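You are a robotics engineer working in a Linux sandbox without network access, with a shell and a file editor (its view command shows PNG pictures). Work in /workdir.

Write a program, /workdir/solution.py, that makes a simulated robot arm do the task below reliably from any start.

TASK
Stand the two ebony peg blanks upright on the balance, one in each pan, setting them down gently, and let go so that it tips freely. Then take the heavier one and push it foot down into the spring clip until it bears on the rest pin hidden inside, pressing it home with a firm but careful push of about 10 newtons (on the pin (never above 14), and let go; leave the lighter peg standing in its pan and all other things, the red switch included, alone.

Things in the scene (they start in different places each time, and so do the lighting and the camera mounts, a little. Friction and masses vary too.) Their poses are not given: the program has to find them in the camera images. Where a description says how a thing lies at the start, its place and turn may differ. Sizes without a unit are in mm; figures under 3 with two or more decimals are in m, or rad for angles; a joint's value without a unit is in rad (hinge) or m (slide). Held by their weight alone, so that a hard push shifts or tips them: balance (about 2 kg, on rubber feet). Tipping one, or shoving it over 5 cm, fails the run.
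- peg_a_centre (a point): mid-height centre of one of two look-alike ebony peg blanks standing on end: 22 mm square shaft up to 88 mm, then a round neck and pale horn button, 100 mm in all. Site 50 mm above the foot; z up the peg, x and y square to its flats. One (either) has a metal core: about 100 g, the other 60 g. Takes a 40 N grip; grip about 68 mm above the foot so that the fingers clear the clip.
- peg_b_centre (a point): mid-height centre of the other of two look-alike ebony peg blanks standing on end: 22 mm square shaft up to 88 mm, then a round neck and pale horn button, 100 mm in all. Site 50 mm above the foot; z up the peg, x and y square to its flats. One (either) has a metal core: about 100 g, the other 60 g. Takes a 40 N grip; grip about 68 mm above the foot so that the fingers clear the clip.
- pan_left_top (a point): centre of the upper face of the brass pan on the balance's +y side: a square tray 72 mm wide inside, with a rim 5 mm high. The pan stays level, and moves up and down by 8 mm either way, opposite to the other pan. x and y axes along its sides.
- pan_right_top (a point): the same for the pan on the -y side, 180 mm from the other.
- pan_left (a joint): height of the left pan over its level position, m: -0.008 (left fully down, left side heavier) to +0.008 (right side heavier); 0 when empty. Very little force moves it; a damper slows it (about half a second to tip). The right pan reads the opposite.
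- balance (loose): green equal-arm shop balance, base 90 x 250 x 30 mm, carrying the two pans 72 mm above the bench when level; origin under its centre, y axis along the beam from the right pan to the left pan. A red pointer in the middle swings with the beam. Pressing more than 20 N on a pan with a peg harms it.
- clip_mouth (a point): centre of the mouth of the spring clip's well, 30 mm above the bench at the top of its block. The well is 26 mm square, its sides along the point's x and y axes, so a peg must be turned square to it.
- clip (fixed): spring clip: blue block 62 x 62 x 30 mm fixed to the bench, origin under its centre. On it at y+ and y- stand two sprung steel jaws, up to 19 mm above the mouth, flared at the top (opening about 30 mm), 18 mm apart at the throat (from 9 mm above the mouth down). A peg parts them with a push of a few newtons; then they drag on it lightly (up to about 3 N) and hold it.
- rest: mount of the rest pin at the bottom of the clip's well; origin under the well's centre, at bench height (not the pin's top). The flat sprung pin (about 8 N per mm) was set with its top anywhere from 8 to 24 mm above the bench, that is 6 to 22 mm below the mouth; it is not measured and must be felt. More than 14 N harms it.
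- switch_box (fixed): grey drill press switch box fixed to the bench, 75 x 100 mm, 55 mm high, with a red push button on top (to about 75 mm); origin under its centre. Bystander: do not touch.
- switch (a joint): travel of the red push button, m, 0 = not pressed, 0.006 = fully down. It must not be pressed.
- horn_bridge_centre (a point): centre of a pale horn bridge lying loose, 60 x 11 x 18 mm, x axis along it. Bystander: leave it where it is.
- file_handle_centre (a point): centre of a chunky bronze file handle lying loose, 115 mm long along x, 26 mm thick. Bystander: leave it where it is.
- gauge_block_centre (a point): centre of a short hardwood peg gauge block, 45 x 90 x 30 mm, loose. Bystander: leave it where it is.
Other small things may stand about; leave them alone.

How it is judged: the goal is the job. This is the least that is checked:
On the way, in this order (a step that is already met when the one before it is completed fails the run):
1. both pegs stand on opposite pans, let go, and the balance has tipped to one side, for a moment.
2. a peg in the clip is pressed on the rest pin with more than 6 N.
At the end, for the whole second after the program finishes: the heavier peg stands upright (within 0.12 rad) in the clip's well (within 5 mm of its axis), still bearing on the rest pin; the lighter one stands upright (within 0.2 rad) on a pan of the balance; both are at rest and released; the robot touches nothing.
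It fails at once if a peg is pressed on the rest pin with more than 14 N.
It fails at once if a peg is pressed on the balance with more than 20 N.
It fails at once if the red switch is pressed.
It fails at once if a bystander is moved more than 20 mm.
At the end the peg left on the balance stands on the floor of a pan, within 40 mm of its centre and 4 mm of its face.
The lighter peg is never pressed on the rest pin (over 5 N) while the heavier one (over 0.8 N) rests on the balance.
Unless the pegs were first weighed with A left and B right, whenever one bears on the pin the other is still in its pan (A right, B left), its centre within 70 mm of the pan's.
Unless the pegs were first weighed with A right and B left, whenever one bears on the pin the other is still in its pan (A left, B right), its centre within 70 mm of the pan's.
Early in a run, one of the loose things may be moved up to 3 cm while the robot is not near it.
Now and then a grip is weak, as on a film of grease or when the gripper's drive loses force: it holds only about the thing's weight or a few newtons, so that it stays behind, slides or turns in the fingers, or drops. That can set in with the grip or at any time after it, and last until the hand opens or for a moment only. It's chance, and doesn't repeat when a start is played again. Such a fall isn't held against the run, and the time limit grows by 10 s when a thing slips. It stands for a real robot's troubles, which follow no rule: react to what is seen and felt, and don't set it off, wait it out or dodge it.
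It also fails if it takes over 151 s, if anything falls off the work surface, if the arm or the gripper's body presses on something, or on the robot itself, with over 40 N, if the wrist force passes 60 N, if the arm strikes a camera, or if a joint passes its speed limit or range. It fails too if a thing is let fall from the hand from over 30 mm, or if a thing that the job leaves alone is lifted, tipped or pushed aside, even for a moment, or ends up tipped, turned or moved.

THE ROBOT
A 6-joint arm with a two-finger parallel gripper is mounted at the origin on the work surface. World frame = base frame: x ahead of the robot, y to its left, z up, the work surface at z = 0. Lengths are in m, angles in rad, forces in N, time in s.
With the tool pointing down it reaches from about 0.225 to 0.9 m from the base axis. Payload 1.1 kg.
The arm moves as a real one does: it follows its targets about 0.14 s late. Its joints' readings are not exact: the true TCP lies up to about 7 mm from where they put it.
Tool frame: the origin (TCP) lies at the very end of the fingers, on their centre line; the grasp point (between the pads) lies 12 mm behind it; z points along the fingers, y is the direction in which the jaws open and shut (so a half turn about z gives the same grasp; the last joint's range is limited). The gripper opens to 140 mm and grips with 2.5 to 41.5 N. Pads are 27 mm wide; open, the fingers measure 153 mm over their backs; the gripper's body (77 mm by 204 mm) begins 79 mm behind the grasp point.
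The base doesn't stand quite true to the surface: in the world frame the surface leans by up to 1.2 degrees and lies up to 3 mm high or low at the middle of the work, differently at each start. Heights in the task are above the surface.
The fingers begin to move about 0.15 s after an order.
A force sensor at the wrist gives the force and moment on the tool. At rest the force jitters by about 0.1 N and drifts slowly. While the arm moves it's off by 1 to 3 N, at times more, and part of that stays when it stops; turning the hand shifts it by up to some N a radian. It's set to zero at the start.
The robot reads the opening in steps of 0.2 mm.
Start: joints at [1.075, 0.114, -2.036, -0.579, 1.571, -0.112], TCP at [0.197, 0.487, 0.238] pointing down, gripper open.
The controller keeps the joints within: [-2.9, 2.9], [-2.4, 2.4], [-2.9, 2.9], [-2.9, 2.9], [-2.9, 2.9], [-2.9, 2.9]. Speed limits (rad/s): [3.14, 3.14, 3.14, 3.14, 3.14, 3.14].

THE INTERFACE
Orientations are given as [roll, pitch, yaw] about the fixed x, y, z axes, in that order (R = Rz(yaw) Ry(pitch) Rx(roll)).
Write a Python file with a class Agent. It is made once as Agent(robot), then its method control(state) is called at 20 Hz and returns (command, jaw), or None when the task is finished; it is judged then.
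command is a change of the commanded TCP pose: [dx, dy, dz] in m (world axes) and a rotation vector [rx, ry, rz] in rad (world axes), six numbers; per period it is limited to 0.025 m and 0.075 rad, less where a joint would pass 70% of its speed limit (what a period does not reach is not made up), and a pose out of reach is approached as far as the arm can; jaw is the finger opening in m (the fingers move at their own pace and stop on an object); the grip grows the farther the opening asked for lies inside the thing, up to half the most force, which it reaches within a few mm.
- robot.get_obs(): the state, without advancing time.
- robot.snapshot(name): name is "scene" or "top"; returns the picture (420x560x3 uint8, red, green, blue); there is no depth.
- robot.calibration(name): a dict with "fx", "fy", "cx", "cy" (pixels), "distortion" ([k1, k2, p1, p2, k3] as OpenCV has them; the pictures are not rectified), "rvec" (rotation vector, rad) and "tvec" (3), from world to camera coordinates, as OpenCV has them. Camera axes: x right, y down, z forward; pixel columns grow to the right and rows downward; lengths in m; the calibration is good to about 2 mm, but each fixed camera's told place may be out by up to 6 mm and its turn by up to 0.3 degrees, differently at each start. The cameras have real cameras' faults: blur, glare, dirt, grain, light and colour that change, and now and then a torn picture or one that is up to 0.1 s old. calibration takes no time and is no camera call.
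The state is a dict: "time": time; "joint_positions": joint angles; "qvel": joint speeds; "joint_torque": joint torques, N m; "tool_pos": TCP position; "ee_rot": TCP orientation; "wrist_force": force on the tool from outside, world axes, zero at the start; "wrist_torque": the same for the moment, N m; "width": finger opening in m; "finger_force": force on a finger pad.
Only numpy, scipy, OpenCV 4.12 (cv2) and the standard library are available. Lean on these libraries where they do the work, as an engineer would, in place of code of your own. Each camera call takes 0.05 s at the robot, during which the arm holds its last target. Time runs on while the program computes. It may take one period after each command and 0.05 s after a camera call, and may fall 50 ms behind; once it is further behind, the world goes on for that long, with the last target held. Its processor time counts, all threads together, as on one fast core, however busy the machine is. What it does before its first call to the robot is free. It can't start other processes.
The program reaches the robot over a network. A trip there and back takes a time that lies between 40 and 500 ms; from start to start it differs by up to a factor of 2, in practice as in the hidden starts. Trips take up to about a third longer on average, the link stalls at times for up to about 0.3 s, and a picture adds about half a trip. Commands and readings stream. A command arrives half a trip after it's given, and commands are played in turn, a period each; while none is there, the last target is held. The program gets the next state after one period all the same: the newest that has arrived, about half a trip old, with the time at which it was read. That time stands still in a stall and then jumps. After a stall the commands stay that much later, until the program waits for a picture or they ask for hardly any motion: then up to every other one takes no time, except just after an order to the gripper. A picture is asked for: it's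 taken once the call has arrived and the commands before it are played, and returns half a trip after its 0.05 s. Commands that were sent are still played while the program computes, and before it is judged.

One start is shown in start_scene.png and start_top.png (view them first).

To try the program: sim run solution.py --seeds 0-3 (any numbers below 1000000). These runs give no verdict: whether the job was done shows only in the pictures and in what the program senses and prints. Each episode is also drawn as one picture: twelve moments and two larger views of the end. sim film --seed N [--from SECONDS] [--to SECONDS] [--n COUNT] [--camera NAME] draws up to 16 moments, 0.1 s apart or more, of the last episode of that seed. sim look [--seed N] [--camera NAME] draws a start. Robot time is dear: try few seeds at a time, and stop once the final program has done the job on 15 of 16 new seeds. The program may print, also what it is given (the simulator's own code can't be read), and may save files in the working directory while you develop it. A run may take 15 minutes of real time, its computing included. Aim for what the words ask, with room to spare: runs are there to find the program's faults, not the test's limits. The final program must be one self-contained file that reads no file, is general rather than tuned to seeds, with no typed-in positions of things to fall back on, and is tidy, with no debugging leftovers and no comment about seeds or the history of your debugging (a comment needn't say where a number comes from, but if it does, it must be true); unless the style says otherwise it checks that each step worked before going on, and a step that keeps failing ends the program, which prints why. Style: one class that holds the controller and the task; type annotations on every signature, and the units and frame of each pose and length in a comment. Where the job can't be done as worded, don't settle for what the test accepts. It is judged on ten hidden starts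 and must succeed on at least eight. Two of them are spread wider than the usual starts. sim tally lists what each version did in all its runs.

View /workdir/start_scene.png

View /workdir/start_top.png

```bash
cd /workdir; ls -la; sim --help; sim run --help; sim look --help; sim film --help; nproc; python3 -V
```

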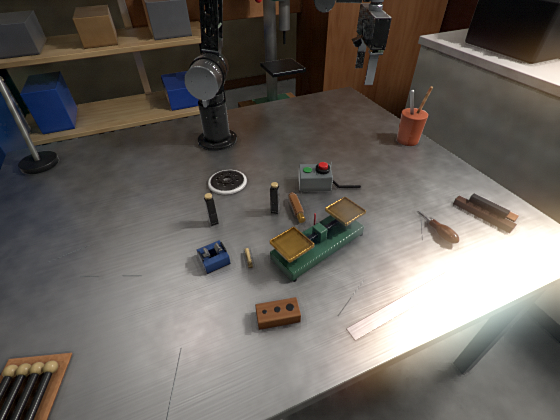

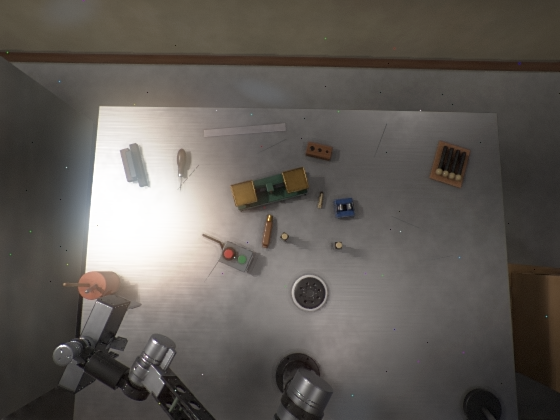

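```text
total 576
drwxr-xr-x  3 agent agent   4096 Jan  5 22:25 .
drwxr-xr-x 23 root  root    4096 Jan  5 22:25 ..
drwxr-xr-x  2 agent agent   4096 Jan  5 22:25 pics
-rw-r--r--  1 agent agent 316557 Jan  1  1970 start_scene.png
-rw-r--r--  1 agent agent 256780 Jan  1  1970 start_top.png
usage: sim [-h] {run,look,film,tally} ...

positional arguments:
  {run,look,film,tally}

options:
  -h, --help            show this help message and exit
usage: sim run [-h] [--seeds SEEDS] [--film] program

positional arguments:
  program

options:
  -h, --help     show this help message and exit
  --seeds SEEDS
  --film
usage: sim look [-h] [--seed SEED] [--camera CAMERA]

options:
  -h, --help       show this help message and exit
  --seed SEED
  --camera CAMERA
usage: sim film [-h] [--seed SEED] [--from START] [--to STOP] [--n N]
                [--camera CAMERA]

options:
  -h, --help       show this help message and exit
  --seed SEED
  --from START
  --to STOP
  --n N
  --camera CAMERA
4
Python 3.13.15
```

```bash
cd /workdir; ls -la pics; for s in 0 1 2; do sim look --seed $s; done; sim tally; ls pics; python3 -c "import cv2,scipy,numpy;print(cv2.__version__,scipy.__version__,numpy.__version__)"; pip list 2>/dev/null
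```

```bash
cd /workdir; python3 -c "
import cv2
a=cv2.imread('start_scene.png')[140:340,170:390];b=cv2.imread('start_top.png')[120:320,180:400]
cv2.imwrite('z.png',cv2.resize(cv2.hconcat([a,b]),None,fx=4,fy=4,interpolation=cv2.INTER_CUBIC))"
```

View /workdir/z.png

```text
total 8
drwxr-xr-x 2 agent agent 4096 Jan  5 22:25 .
drwxr-xr-x 3 agent agent 4096 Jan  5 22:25 ..
picture: /workdir/pics/look_1.png
picture: /workdir/pics/look_2.png
picture: /workdir/pics/look_3.png
no runs yet
look_1.png
look_2.png
look_3.png
4.12.0 1.16.1 2.3.5
```

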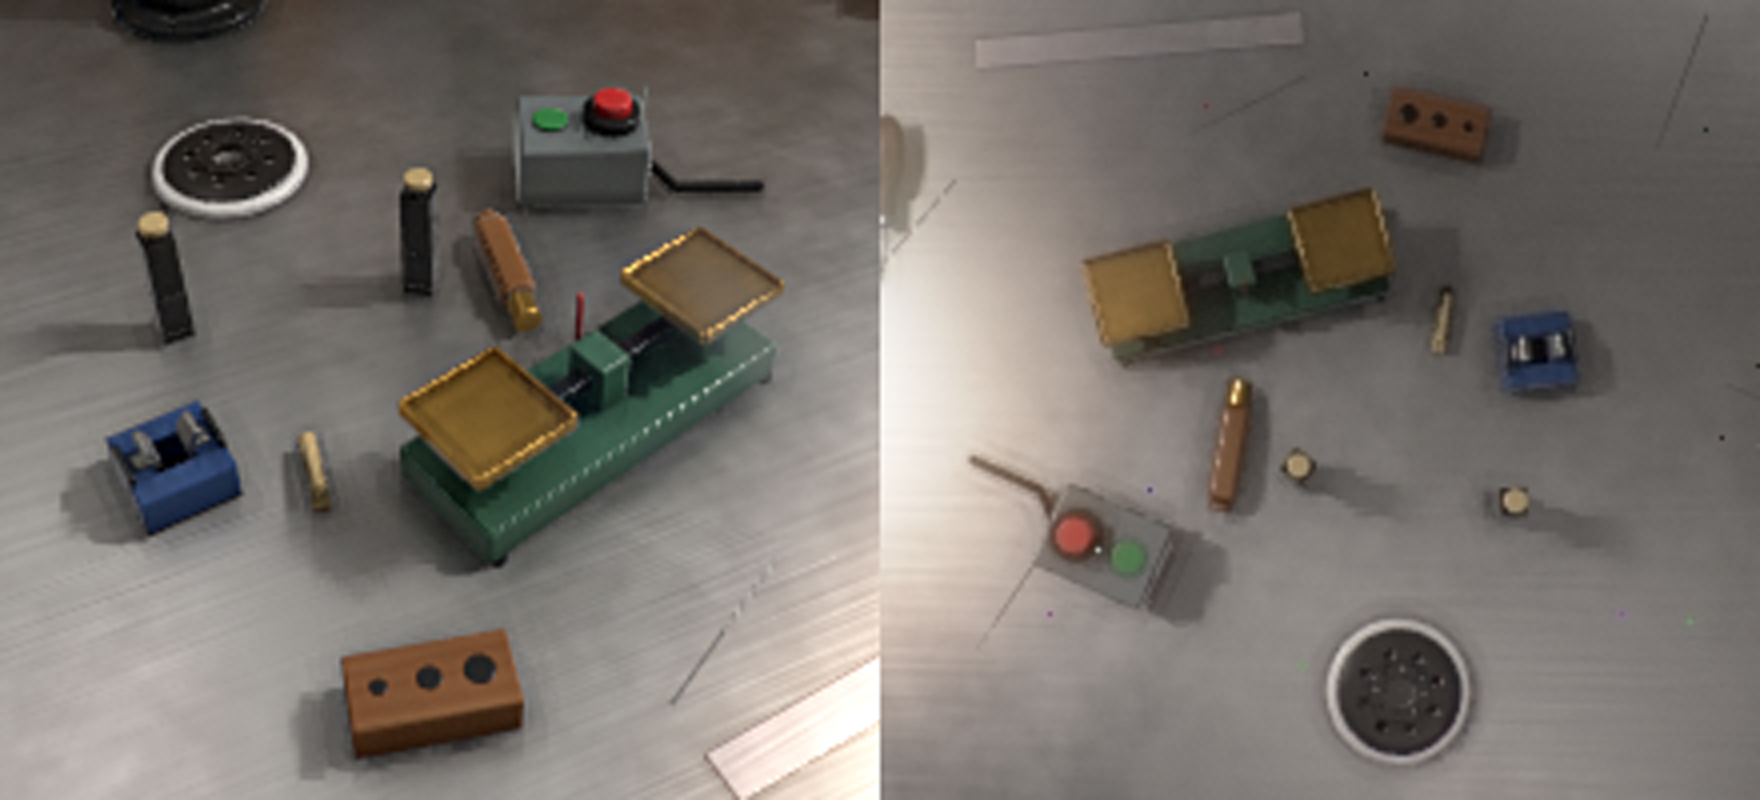

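```bash
cd /workdir; mkdir -p data; cat > grab.py <<'E'
import numpy as np, pickle, time, os
class Agent:
    def __init__(s, robot): s.r=robot
    def control(s, st):
        d={'cal':{n:s.r.calibration(n) for n in('scene','top')},'st':st,'scene':[],'top':[]}
        for i in range(4):
            for n in('scene','top'): d[n].append(s.r.snapshot(n))
        print(s.r.get_obs(), d['cal'], os.getcwd())
        pickle.dump(d,open('/workdir/data/g_%d.pkl'%time.time_ns(),'wb'))
        return None
E
time sim run grab.py --seeds 0-3; ls data pics
```

View /workdir/pics/look_1.png

```text
seed 0: ran (5.94 s)
  peaks (forces smoothed over 0.04 s; joint_speed as a share of its limit): {'wrist_N': 0.01, 'joint_speed': 0.0}
  printed:
    {'time': 4.4667, 'joint_positions': array([ 1.07500316,  0.11448845, -2.03570242, -0.57776056,  1.57081019,
           -0.11200014]), 'qvel': array([-0.00082712,  0.00107826,  0.00058596, -0.00029249,  0.00059478,
            0.00137248]), 'joint_torque': array([-4.17052290e-02, -1.30262298e+01,  1.10554335e+01, -2.13636119e+00,
           -9.06956869e-03,  5.40898372e-04]), 'tool_pos': array([0.19646781, 0.48660992, 0.23796907]), 'ee_rot': array([-3.14139625e+00,  1.62219238e-03,  1.18700345e+00]), 'wrist_force': array([-0.0580817 ,  0.09241067, -0.24275815]), 'wrist_torque': array([ 0.00275198,  0.00518352, -0.00231882]), 'finger_force': 0.0, 'width': 0.13959} {'scene': {'fx': 321.71999999999997, 'fy': 321.71999999999997, 'cx': 279.5, 'cy': 209.5, 'distortion': array([0., 0., 0., 0., 0.]), 'rvec': array([ 2.00064497,  1.26819228, -0.5485355 ]), 'tvec': array([-0.28830695, -0.26183874,  1.23579083])}, 'top': {'fx': 341.8625, 'fy': 341.38124999999997, 'cx': 283.56, 'cy': 212.11625, 'distortion': array([-0.05513,  0.06234, -0.00062,  0.00087, -0.02063]), 'rvec': array([ 2.14453613, -2.161556  ,  0.12485666]), 'tvec': array([0.04920862, 0.55922571, 1.14588946])}} /workdir
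seed 1: ran (7.99 s)
  peaks (forces smoothed over 0.04 s; joint_speed as a share of its limit): {'wrist_N': 0.02, 'joint_speed': 0.0}
  printed:
    {'time': 6.4167, 'joint_positions': array([ 1.07501025,  0.11380013, -2.03570257, -0.57775187,  1.57081352,
           -0.11200135]), 'qvel': array([ 0.0030212 ,  0.0015615 , -0.00047347,  0.00299805, -0.00136384,
           -0.00023011]), 'joint_torque': array([-2.21962888e-01, -1.46648168e+01,  1.11795593e+01, -2.14757889e+00,
           -3.08191311e-02, -3.79961558e-03]), 'tool_pos': array([0.19646509, 0.4866143 , 0.23832662]), 'ee_rot': array([-3.14146889e+00,  9.46594168e-04,  1.18701165e+00]), 'wrist_force': array([ 0.02031504, -0.06367794, -0.01543779]), 'wrist_torque': array([ 0.00753624, -0.00541881,  0.01534148]), 'finger_force': 0.0, 'width': 0.13959} {'scene': {'fx': 321.71999999999997, 'fy': 321.71999999999997, 'cx': 279.5, 'cy': 209.5, 'distortion': array([0., 0., 0., 0., 0.]), 'rvec': array([ 1.98550832,  1.19729408, -0.57125724]), 'tvec': array([-0.31438206, -0.23573822,  1.22501499])}, 'top': {'fx': 341.8625, 'fy': 341.38124999999997, 'cx': 283.56, 'cy': 212.11625, 'distortion': array([-0.05513,  0.06234, -0.00062,  0.00087, -0.02063]), 'rvec': array([ 2.13858015, -2.18218   ,  0.12621302]), 'tvec': array([0.07122355, 0.55500035, 1.1704593 ])}} /workdir
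seed 2: ran (6.88 s)
  peaks (forces smoothed over 0.04 s; joint_speed as a share of its limit): {'wrist_N': 0.02, 'joint_speed': 0.0}
  printed:
    {'time': 5.3333, 'joint_positions': array([ 1.07500402,  0.11448932, -2.03696309, -0.57776379,  1.5708081 ,
           -0.11199789]), 'qvel': array([ 0.00136071,  0.00152302, -0.00190869, -0.00049331, -0.00075032,
           -0.00146112]), 'joint_torque': array([ 1.04475449e-02, -1.30847663e+01,  1.01051993e+01, -2.12100692e+00,
           -1.00124017e-02,  1.38825412e-02]), 'tool_pos': array([0.19620326, 0.4861207 , 0.23737494]), 'ee_rot': array([-3.14125770e+00,  2.87286437e-03,  1.18700237e+00]), 'wrist_force': array([ 0.03462537, -0.08708403, -0.0150935 ]), 'wrist_torque': array([-0.00176312, -0.00201166,  0.00906287]), 'finger_force': 0.0, 'width': 0.13959} {'scene': {'fx': 321.71999999999997, 'fy': 321.71999999999997, 'cx': 279.5, 'cy': 209.5, 'distortion': array([0., 0., 0., 0., 0.]), 'rvec': array([ 1.9996497 ,  1.27716341, -0.57438913]), 'tvec': array([-0.2735357 , -0.27861443,  1.24179178])}, 'top': {'fx': 341.8625, 'fy': 341.38124999999997, 'cx': 283.56, 'cy': 212.11625, 'distortion': array([-0.05513,  0.06234, -0.00062,  0.00087, -0.02063]), 'rvec': array([ 2.17459381, -2.14155658,  0.15655309]), 'tvec': array([0.03733619, 0.56229593, 1.16609868])}} /workdir
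seed 3: ran (7.05 s)
  peaks (forces smoothed over 0.04 s; joint_speed as a share of its limit): {'wrist_N': 0.04, 'joint_speed': 0.0}
  printed:
    {'time': 5.525, 'joint_positions': array([ 1.07498633,  0.11449106, -2.03569963, -0.57776131,  1.57079504,
           -0.11200006]), 'qvel': array([-0.00052859,  0.0003447 , -0.0011033 , -0.00056426, -0.00106782,
            0.00067222]), 'joint_torque': array([ 2.45635973e-01, -1.31075463e+01,  1.10168495e+01, -2.13216201e+00,
            1.38930195e-02,  1.17889262e-03]), 'tool_pos': array([0.19647977, 0.48660616, 0.23796914]), 'ee_rot': array([-3.14141142e+00,  1.62296293e-03,  1.18698654e+00]), 'wrist_force': array([ 0.11991567, -0.11697427, -0.10308157]), 'wrist_torque': array([-0.00393377,  0.02184987,  0.01042259]), 'finger_force': 0.0, 'width': 0.13959} {'scene': {'fx': 321.71999999999997, 'fy': 321.71999999999997, 'cx': 279.5, 'cy': 209.5, 'distortion': array([0., 0., 0., 0., 0.]), 'rvec': array([ 2.01394091,  1.27460054, -0.54765926]), 'tvec': array([-0.28100232, -0.28640873,  1.23577835])}, 'top': {'fx': 341.8625, 'fy': 341.38124999999997, 'cx': 283.56, 'cy': 212.11625, 'distortion': array([-0.05513,  0.06234, -0.00062,  0.00087, -0.02063]), 'rvec': array([ 2.17753603, -2.12855502,  0.1127933 ]), 'tvec': array([0.05897672, 0.53921464, 1.16991059])}} /workdir
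4 run
data:
g_1799188524367814985.pkl
g_1799188524941354475.pkl
g_1799188525467005091.pkl
g_1799188525700945018.pkl

pics:
look_1.png
look_2.png
look_3.png

real	0m8.069s
user	0m0.025s
sys	0m0.004s
```

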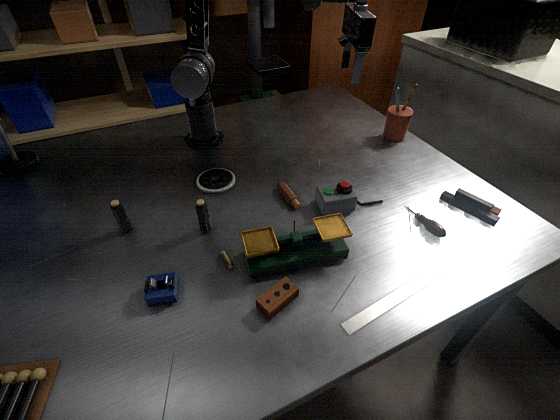

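```bash
cd /workdir; python3 - <<'E'
import pickle,glob,os
key={2.00064:0,1.98551:1,1.99965:2,2.01394:3}
for f in glob.glob('data/g_*.pkl'):
    d=pickle.load(open(f,'rb')); os.rename(f,'data/s%d.pkl'%key[round(d['cal']['scene']['rvec'][0],5)])
E
cat > grab.py <<'E'
import numpy as np, pickle, time, os
class Agent:
    def __init__(s, robot): s.r=robot
    def control(s, st):
        d={'cal':{n:s.r.calibration(n) for n in('scene','top')},'st':st,'scene':[],'top':[]}
        for i in range(2):
            for n in('scene','top'): d[n].append(s.r.snapshot(n))
        f='/workdir/data/g_%d.pkl'%time.time_ns(); print('FILE',f)
        pickle.dump(d,open(f,'wb'))
        return None
E
sim run grab.py --seeds 4-19 > o.txt; awk '/^seed/{s=$2;sub(":","",s)} /FILE/{print "mv",$2,"data/s" s ".pkl"}' o.txt | sh; grep ^seed o.txt | tr '\n' ' '
python3 - <<'E'
import pickle,cv2,numpy as np
for n in('scene','top'):
    ims=[pickle.load(open(f'data/s{i}.pkl','rb'))[n][0][(100 if n=='scene' else 80):(380 if n=='scene' else 360),80:460,::-1] for i in range(20)]
    cv2.imwrite(f'm_{n}.png',cv2.vconcat([cv2.hconcat(ims[i:i+5]) for i in range(0,20,5)]))
for i in range(20):
    d=pickle.load(open(f'data/s{i}.pkl','rb'))
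    print([np.round(-cv2.Rodrigues(c['rvec'])[0].T@c['tvec'],3) for c in d['cal'].values()])
E
```

View /workdir/m_scene.png

View /workdir/m_top.png

```text
seed 4: ran (3.92 s) seed 5: ran (3.54 s) seed 6: ran (4.7 s) seed 7: ran (4.08 s) seed 8: ran (4.67 s) seed 9: ran (3.29 s) seed 10: ran (3.66 s) seed 11: ran (4.68 s) seed 12: ran (3.57 s) seed 13: ran (3.6 s) seed 14: ran (3.83 s) seed 15: ran (3.9 s) seed 16: ran (3.72 s) seed 17: ran (4.2 s) seed 18: ran (3.51 s) seed 19: ran (3.76 s) [array([ 1.107, -0.221,  0.636]), array([0.413, 0.035, 1.207])]
[array([ 1.12 , -0.234,  0.589]), array([0.415, 0.061, 1.228])]
[array([ 1.124, -0.216,  0.62 ]), array([0.402, 0.059, 1.23 ])]
[array([ 1.113, -0.226,  0.631]), array([0.395, 0.052, 1.226])]
[array([ 1.13 , -0.196,  0.62 ]), array([0.411, 0.05 , 1.233])]
[array([ 1.114, -0.236,  0.616]), array([0.405, 0.05 , 1.216])]
[array([ 1.118, -0.221,  0.622]), array([0.45 , 0.041, 1.223])]
[array([ 1.096, -0.24 ,  0.599]), array([0.38 , 0.03 , 1.209])]
[array([ 1.144, -0.213,  0.593]), array([0.435, 0.07 , 1.222])]
[array([ 1.123, -0.202,  0.602]), array([0.422, 0.067, 1.231])]
[array([ 1.119, -0.213,  0.612]), array([0.449, 0.04 , 1.239])]
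[array([ 1.097, -0.193,  0.625]), array([0.392, 0.059, 1.232])]
[array([ 1.105, -0.202,  0.643]), array([0.399, 0.077, 1.218])]
[array([ 1.138, -0.216,  0.618]), array([0.444, 0.05 , 1.233])]
[array([ 1.12 , -0.219,  0.623]), array([0.415, 0.068, 1.222])]
[array([ 1.107, -0.247,  0.603]), array([0.398, 0.044, 1.228])]
[array([ 1.133, -0.212,  0.612]), array([0.41 , 0.047, 1.231])]
[array([ 1.117, -0.238,  0.62 ]), array([0.428, 0.052, 1.216])]
[array([ 1.109, -0.212,  0.613]), array([0.395, 0.038, 1.228])]
[array([ 1.129, -0.226,  0.616]), array([0.415, 0.039, 1.223])]
```

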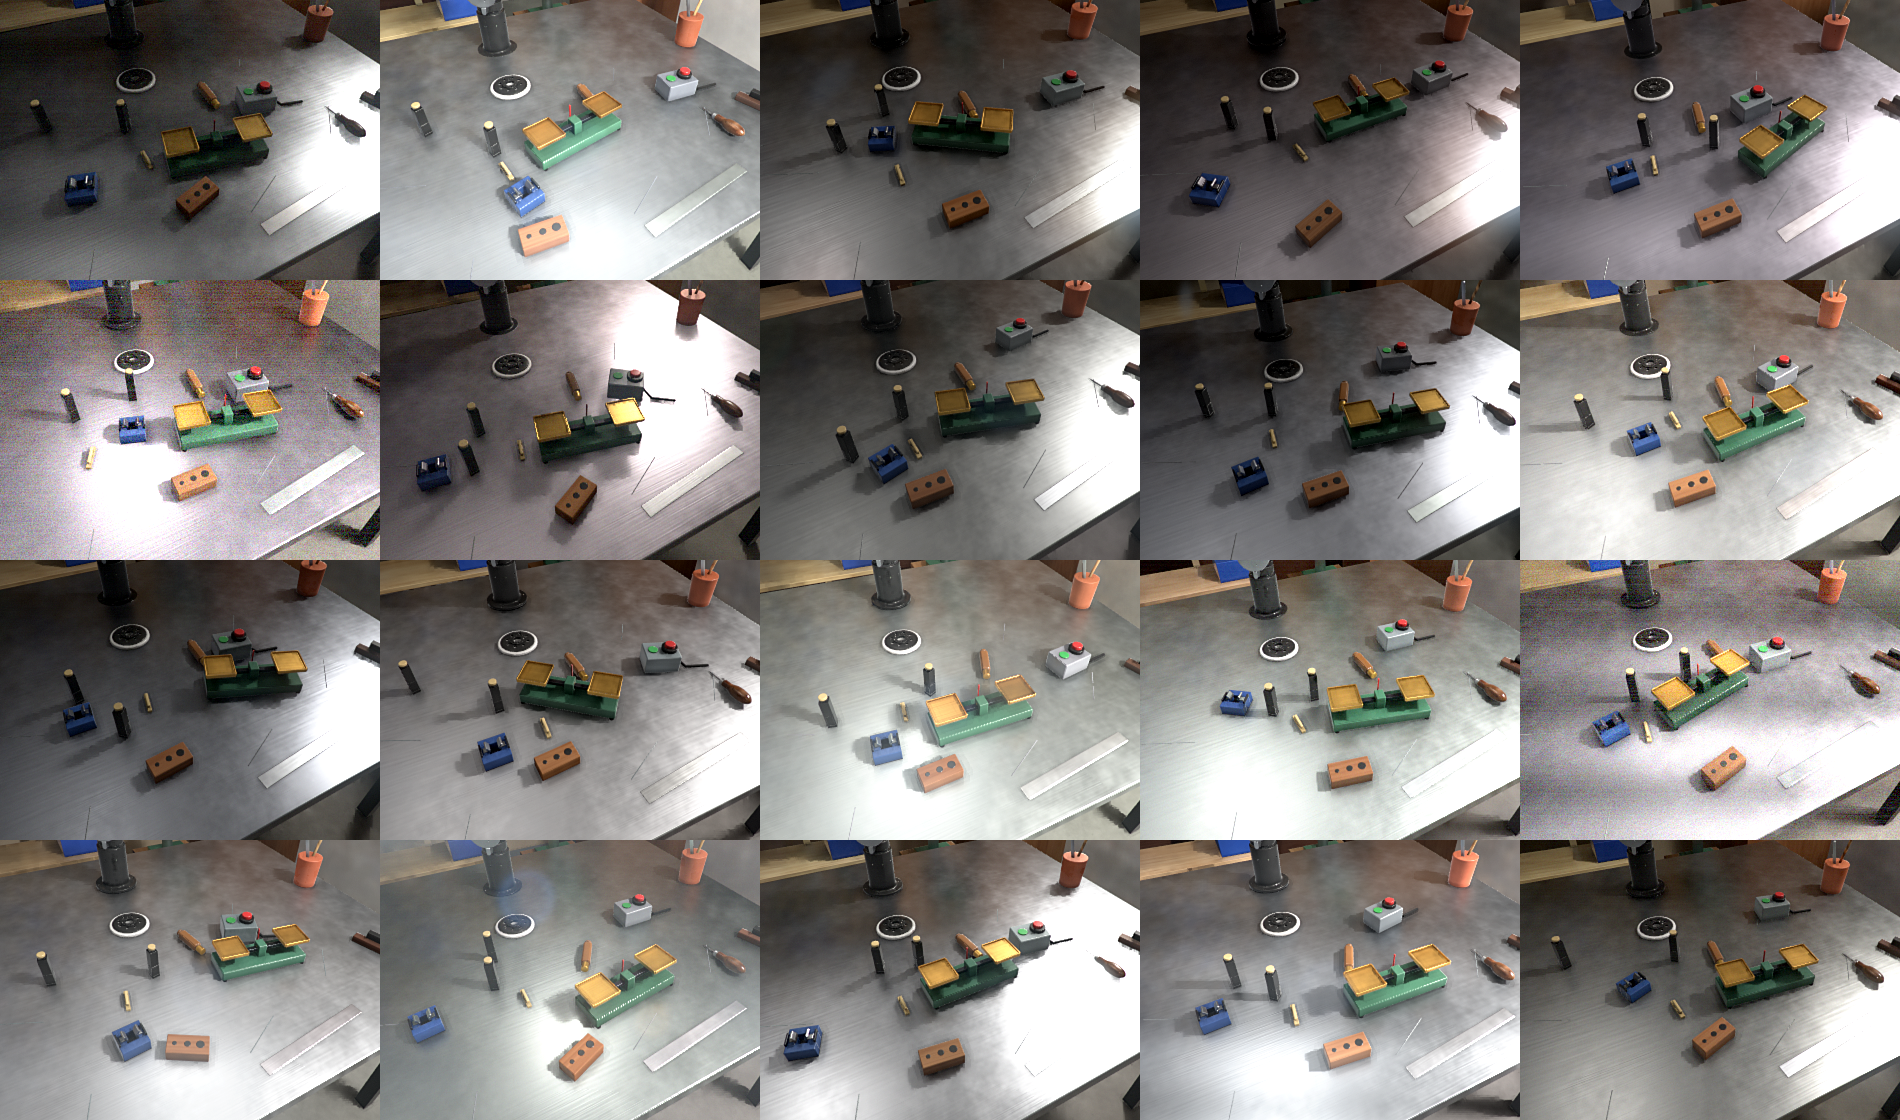

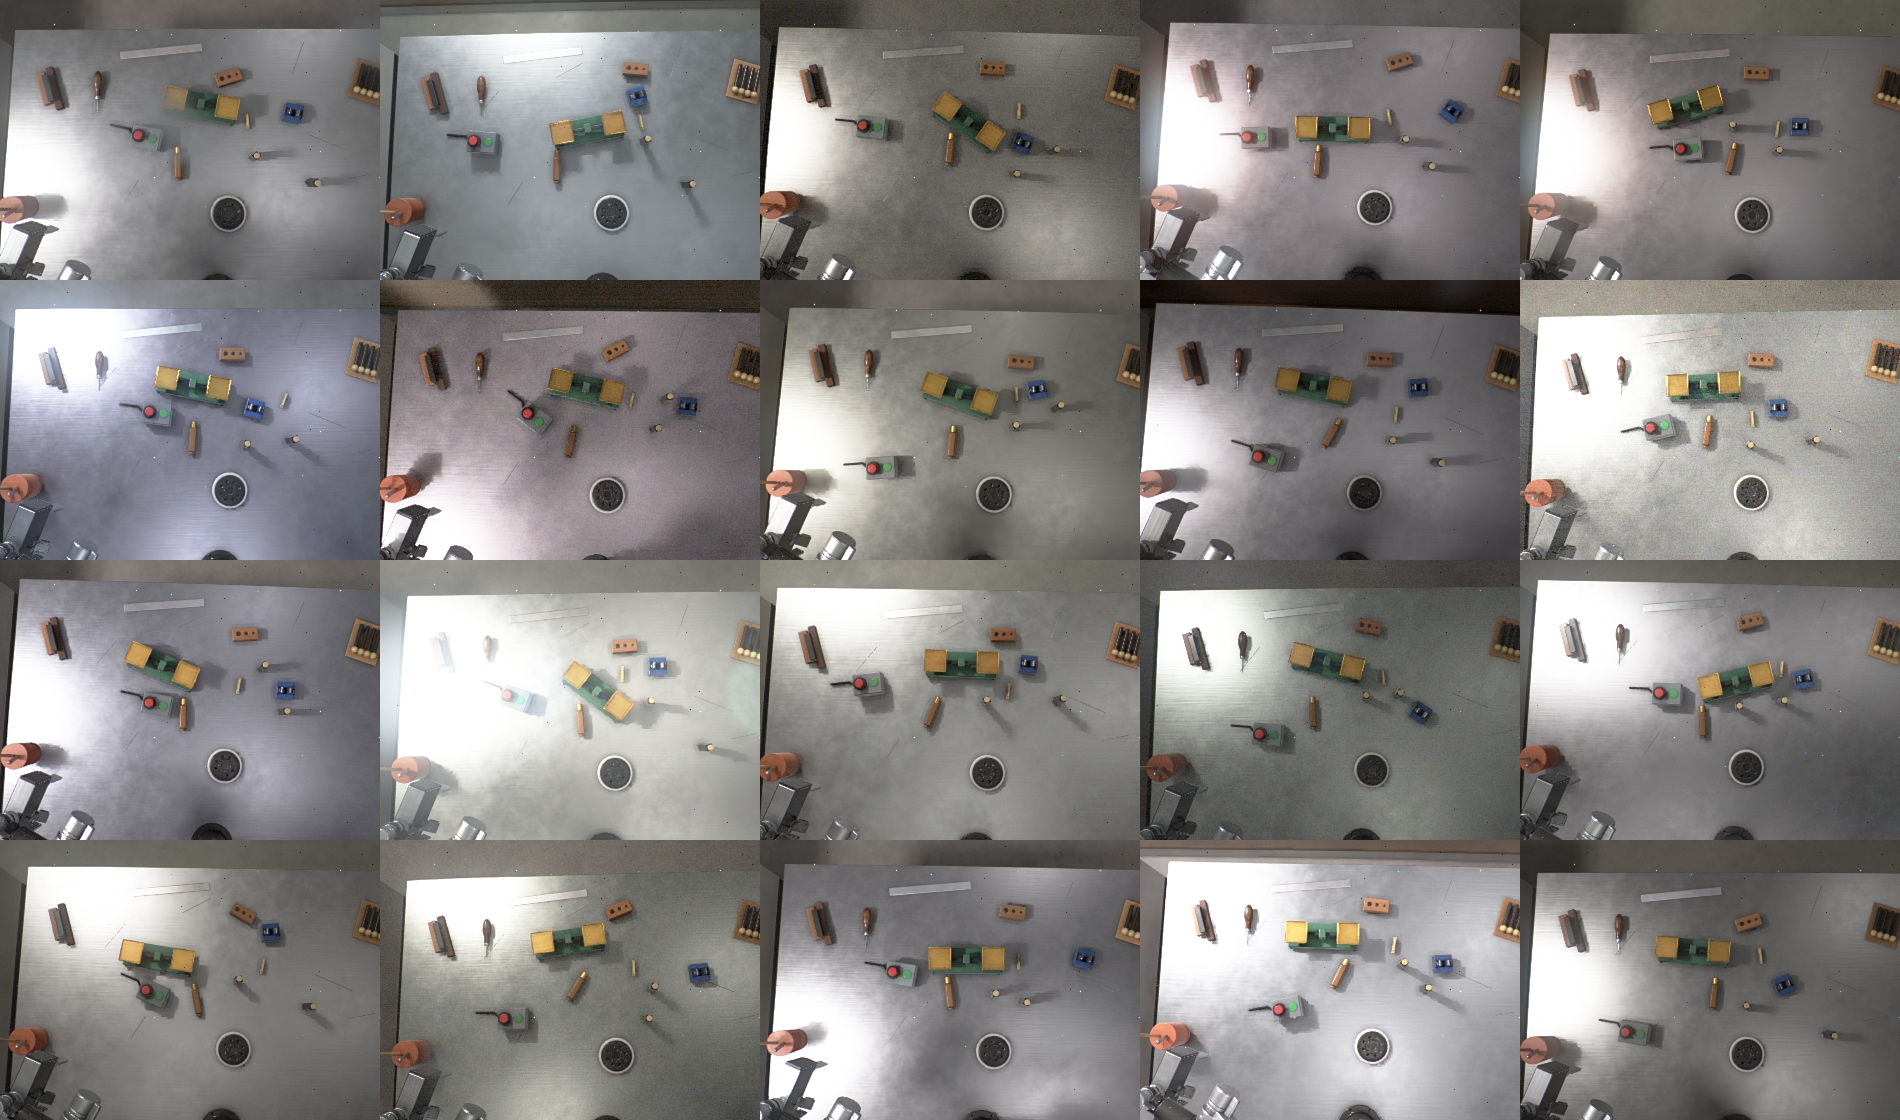

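```bash
cd /workdir; cat > z.py <<'E'
import pickle,cv2,numpy as np
rows=[]
for n in('scene','top'):
  ims=[]
  for i in (1,4,7,9,11,12,13,15,16,18):
    d=pickle.load(open(f'data/s{i}.pkl','rb')); im=np.mean(d[n],0).astype(np.float32)
    b=cv2.GaussianBlur((im[...,2]-im[...,0])/(im.sum(2)+30),(0,0),5); b[:150]=0;b[:,:90]=0
    y,x=np.unravel_index(b.argmax(),b.shape); h=28 if n=='scene' else 18
    ims.append(cv2.resize(im[y-h:y+h,x-h:x+h,::-1],(380,380),interpolation=cv2.INTER_CUBIC))
  rows+= [cv2.hconcat(ims[:5]),cv2.hconcat(ims[5:])]
cv2.imwrite('z.png',np.clip(cv2.vconcat(rows),0,255).astype(np.uint8))
d=pickle.load(open(f'data/s18.pkl','rb'))
a=np.mean(d['scene'],0)[190:310,140:400,::-1];b=np.mean(d['top'],0)[150:250,190:450,::-1]
cv2.imwrite('z2.png',cv2.resize(cv2.vconcat([a,b]).astype(np.uint8),None,fx=7,fy=7,interpolation=cv2.INTER_CUBIC))
E
python3 z.py
```

View /workdir/z.png

View /workdir/z2.png

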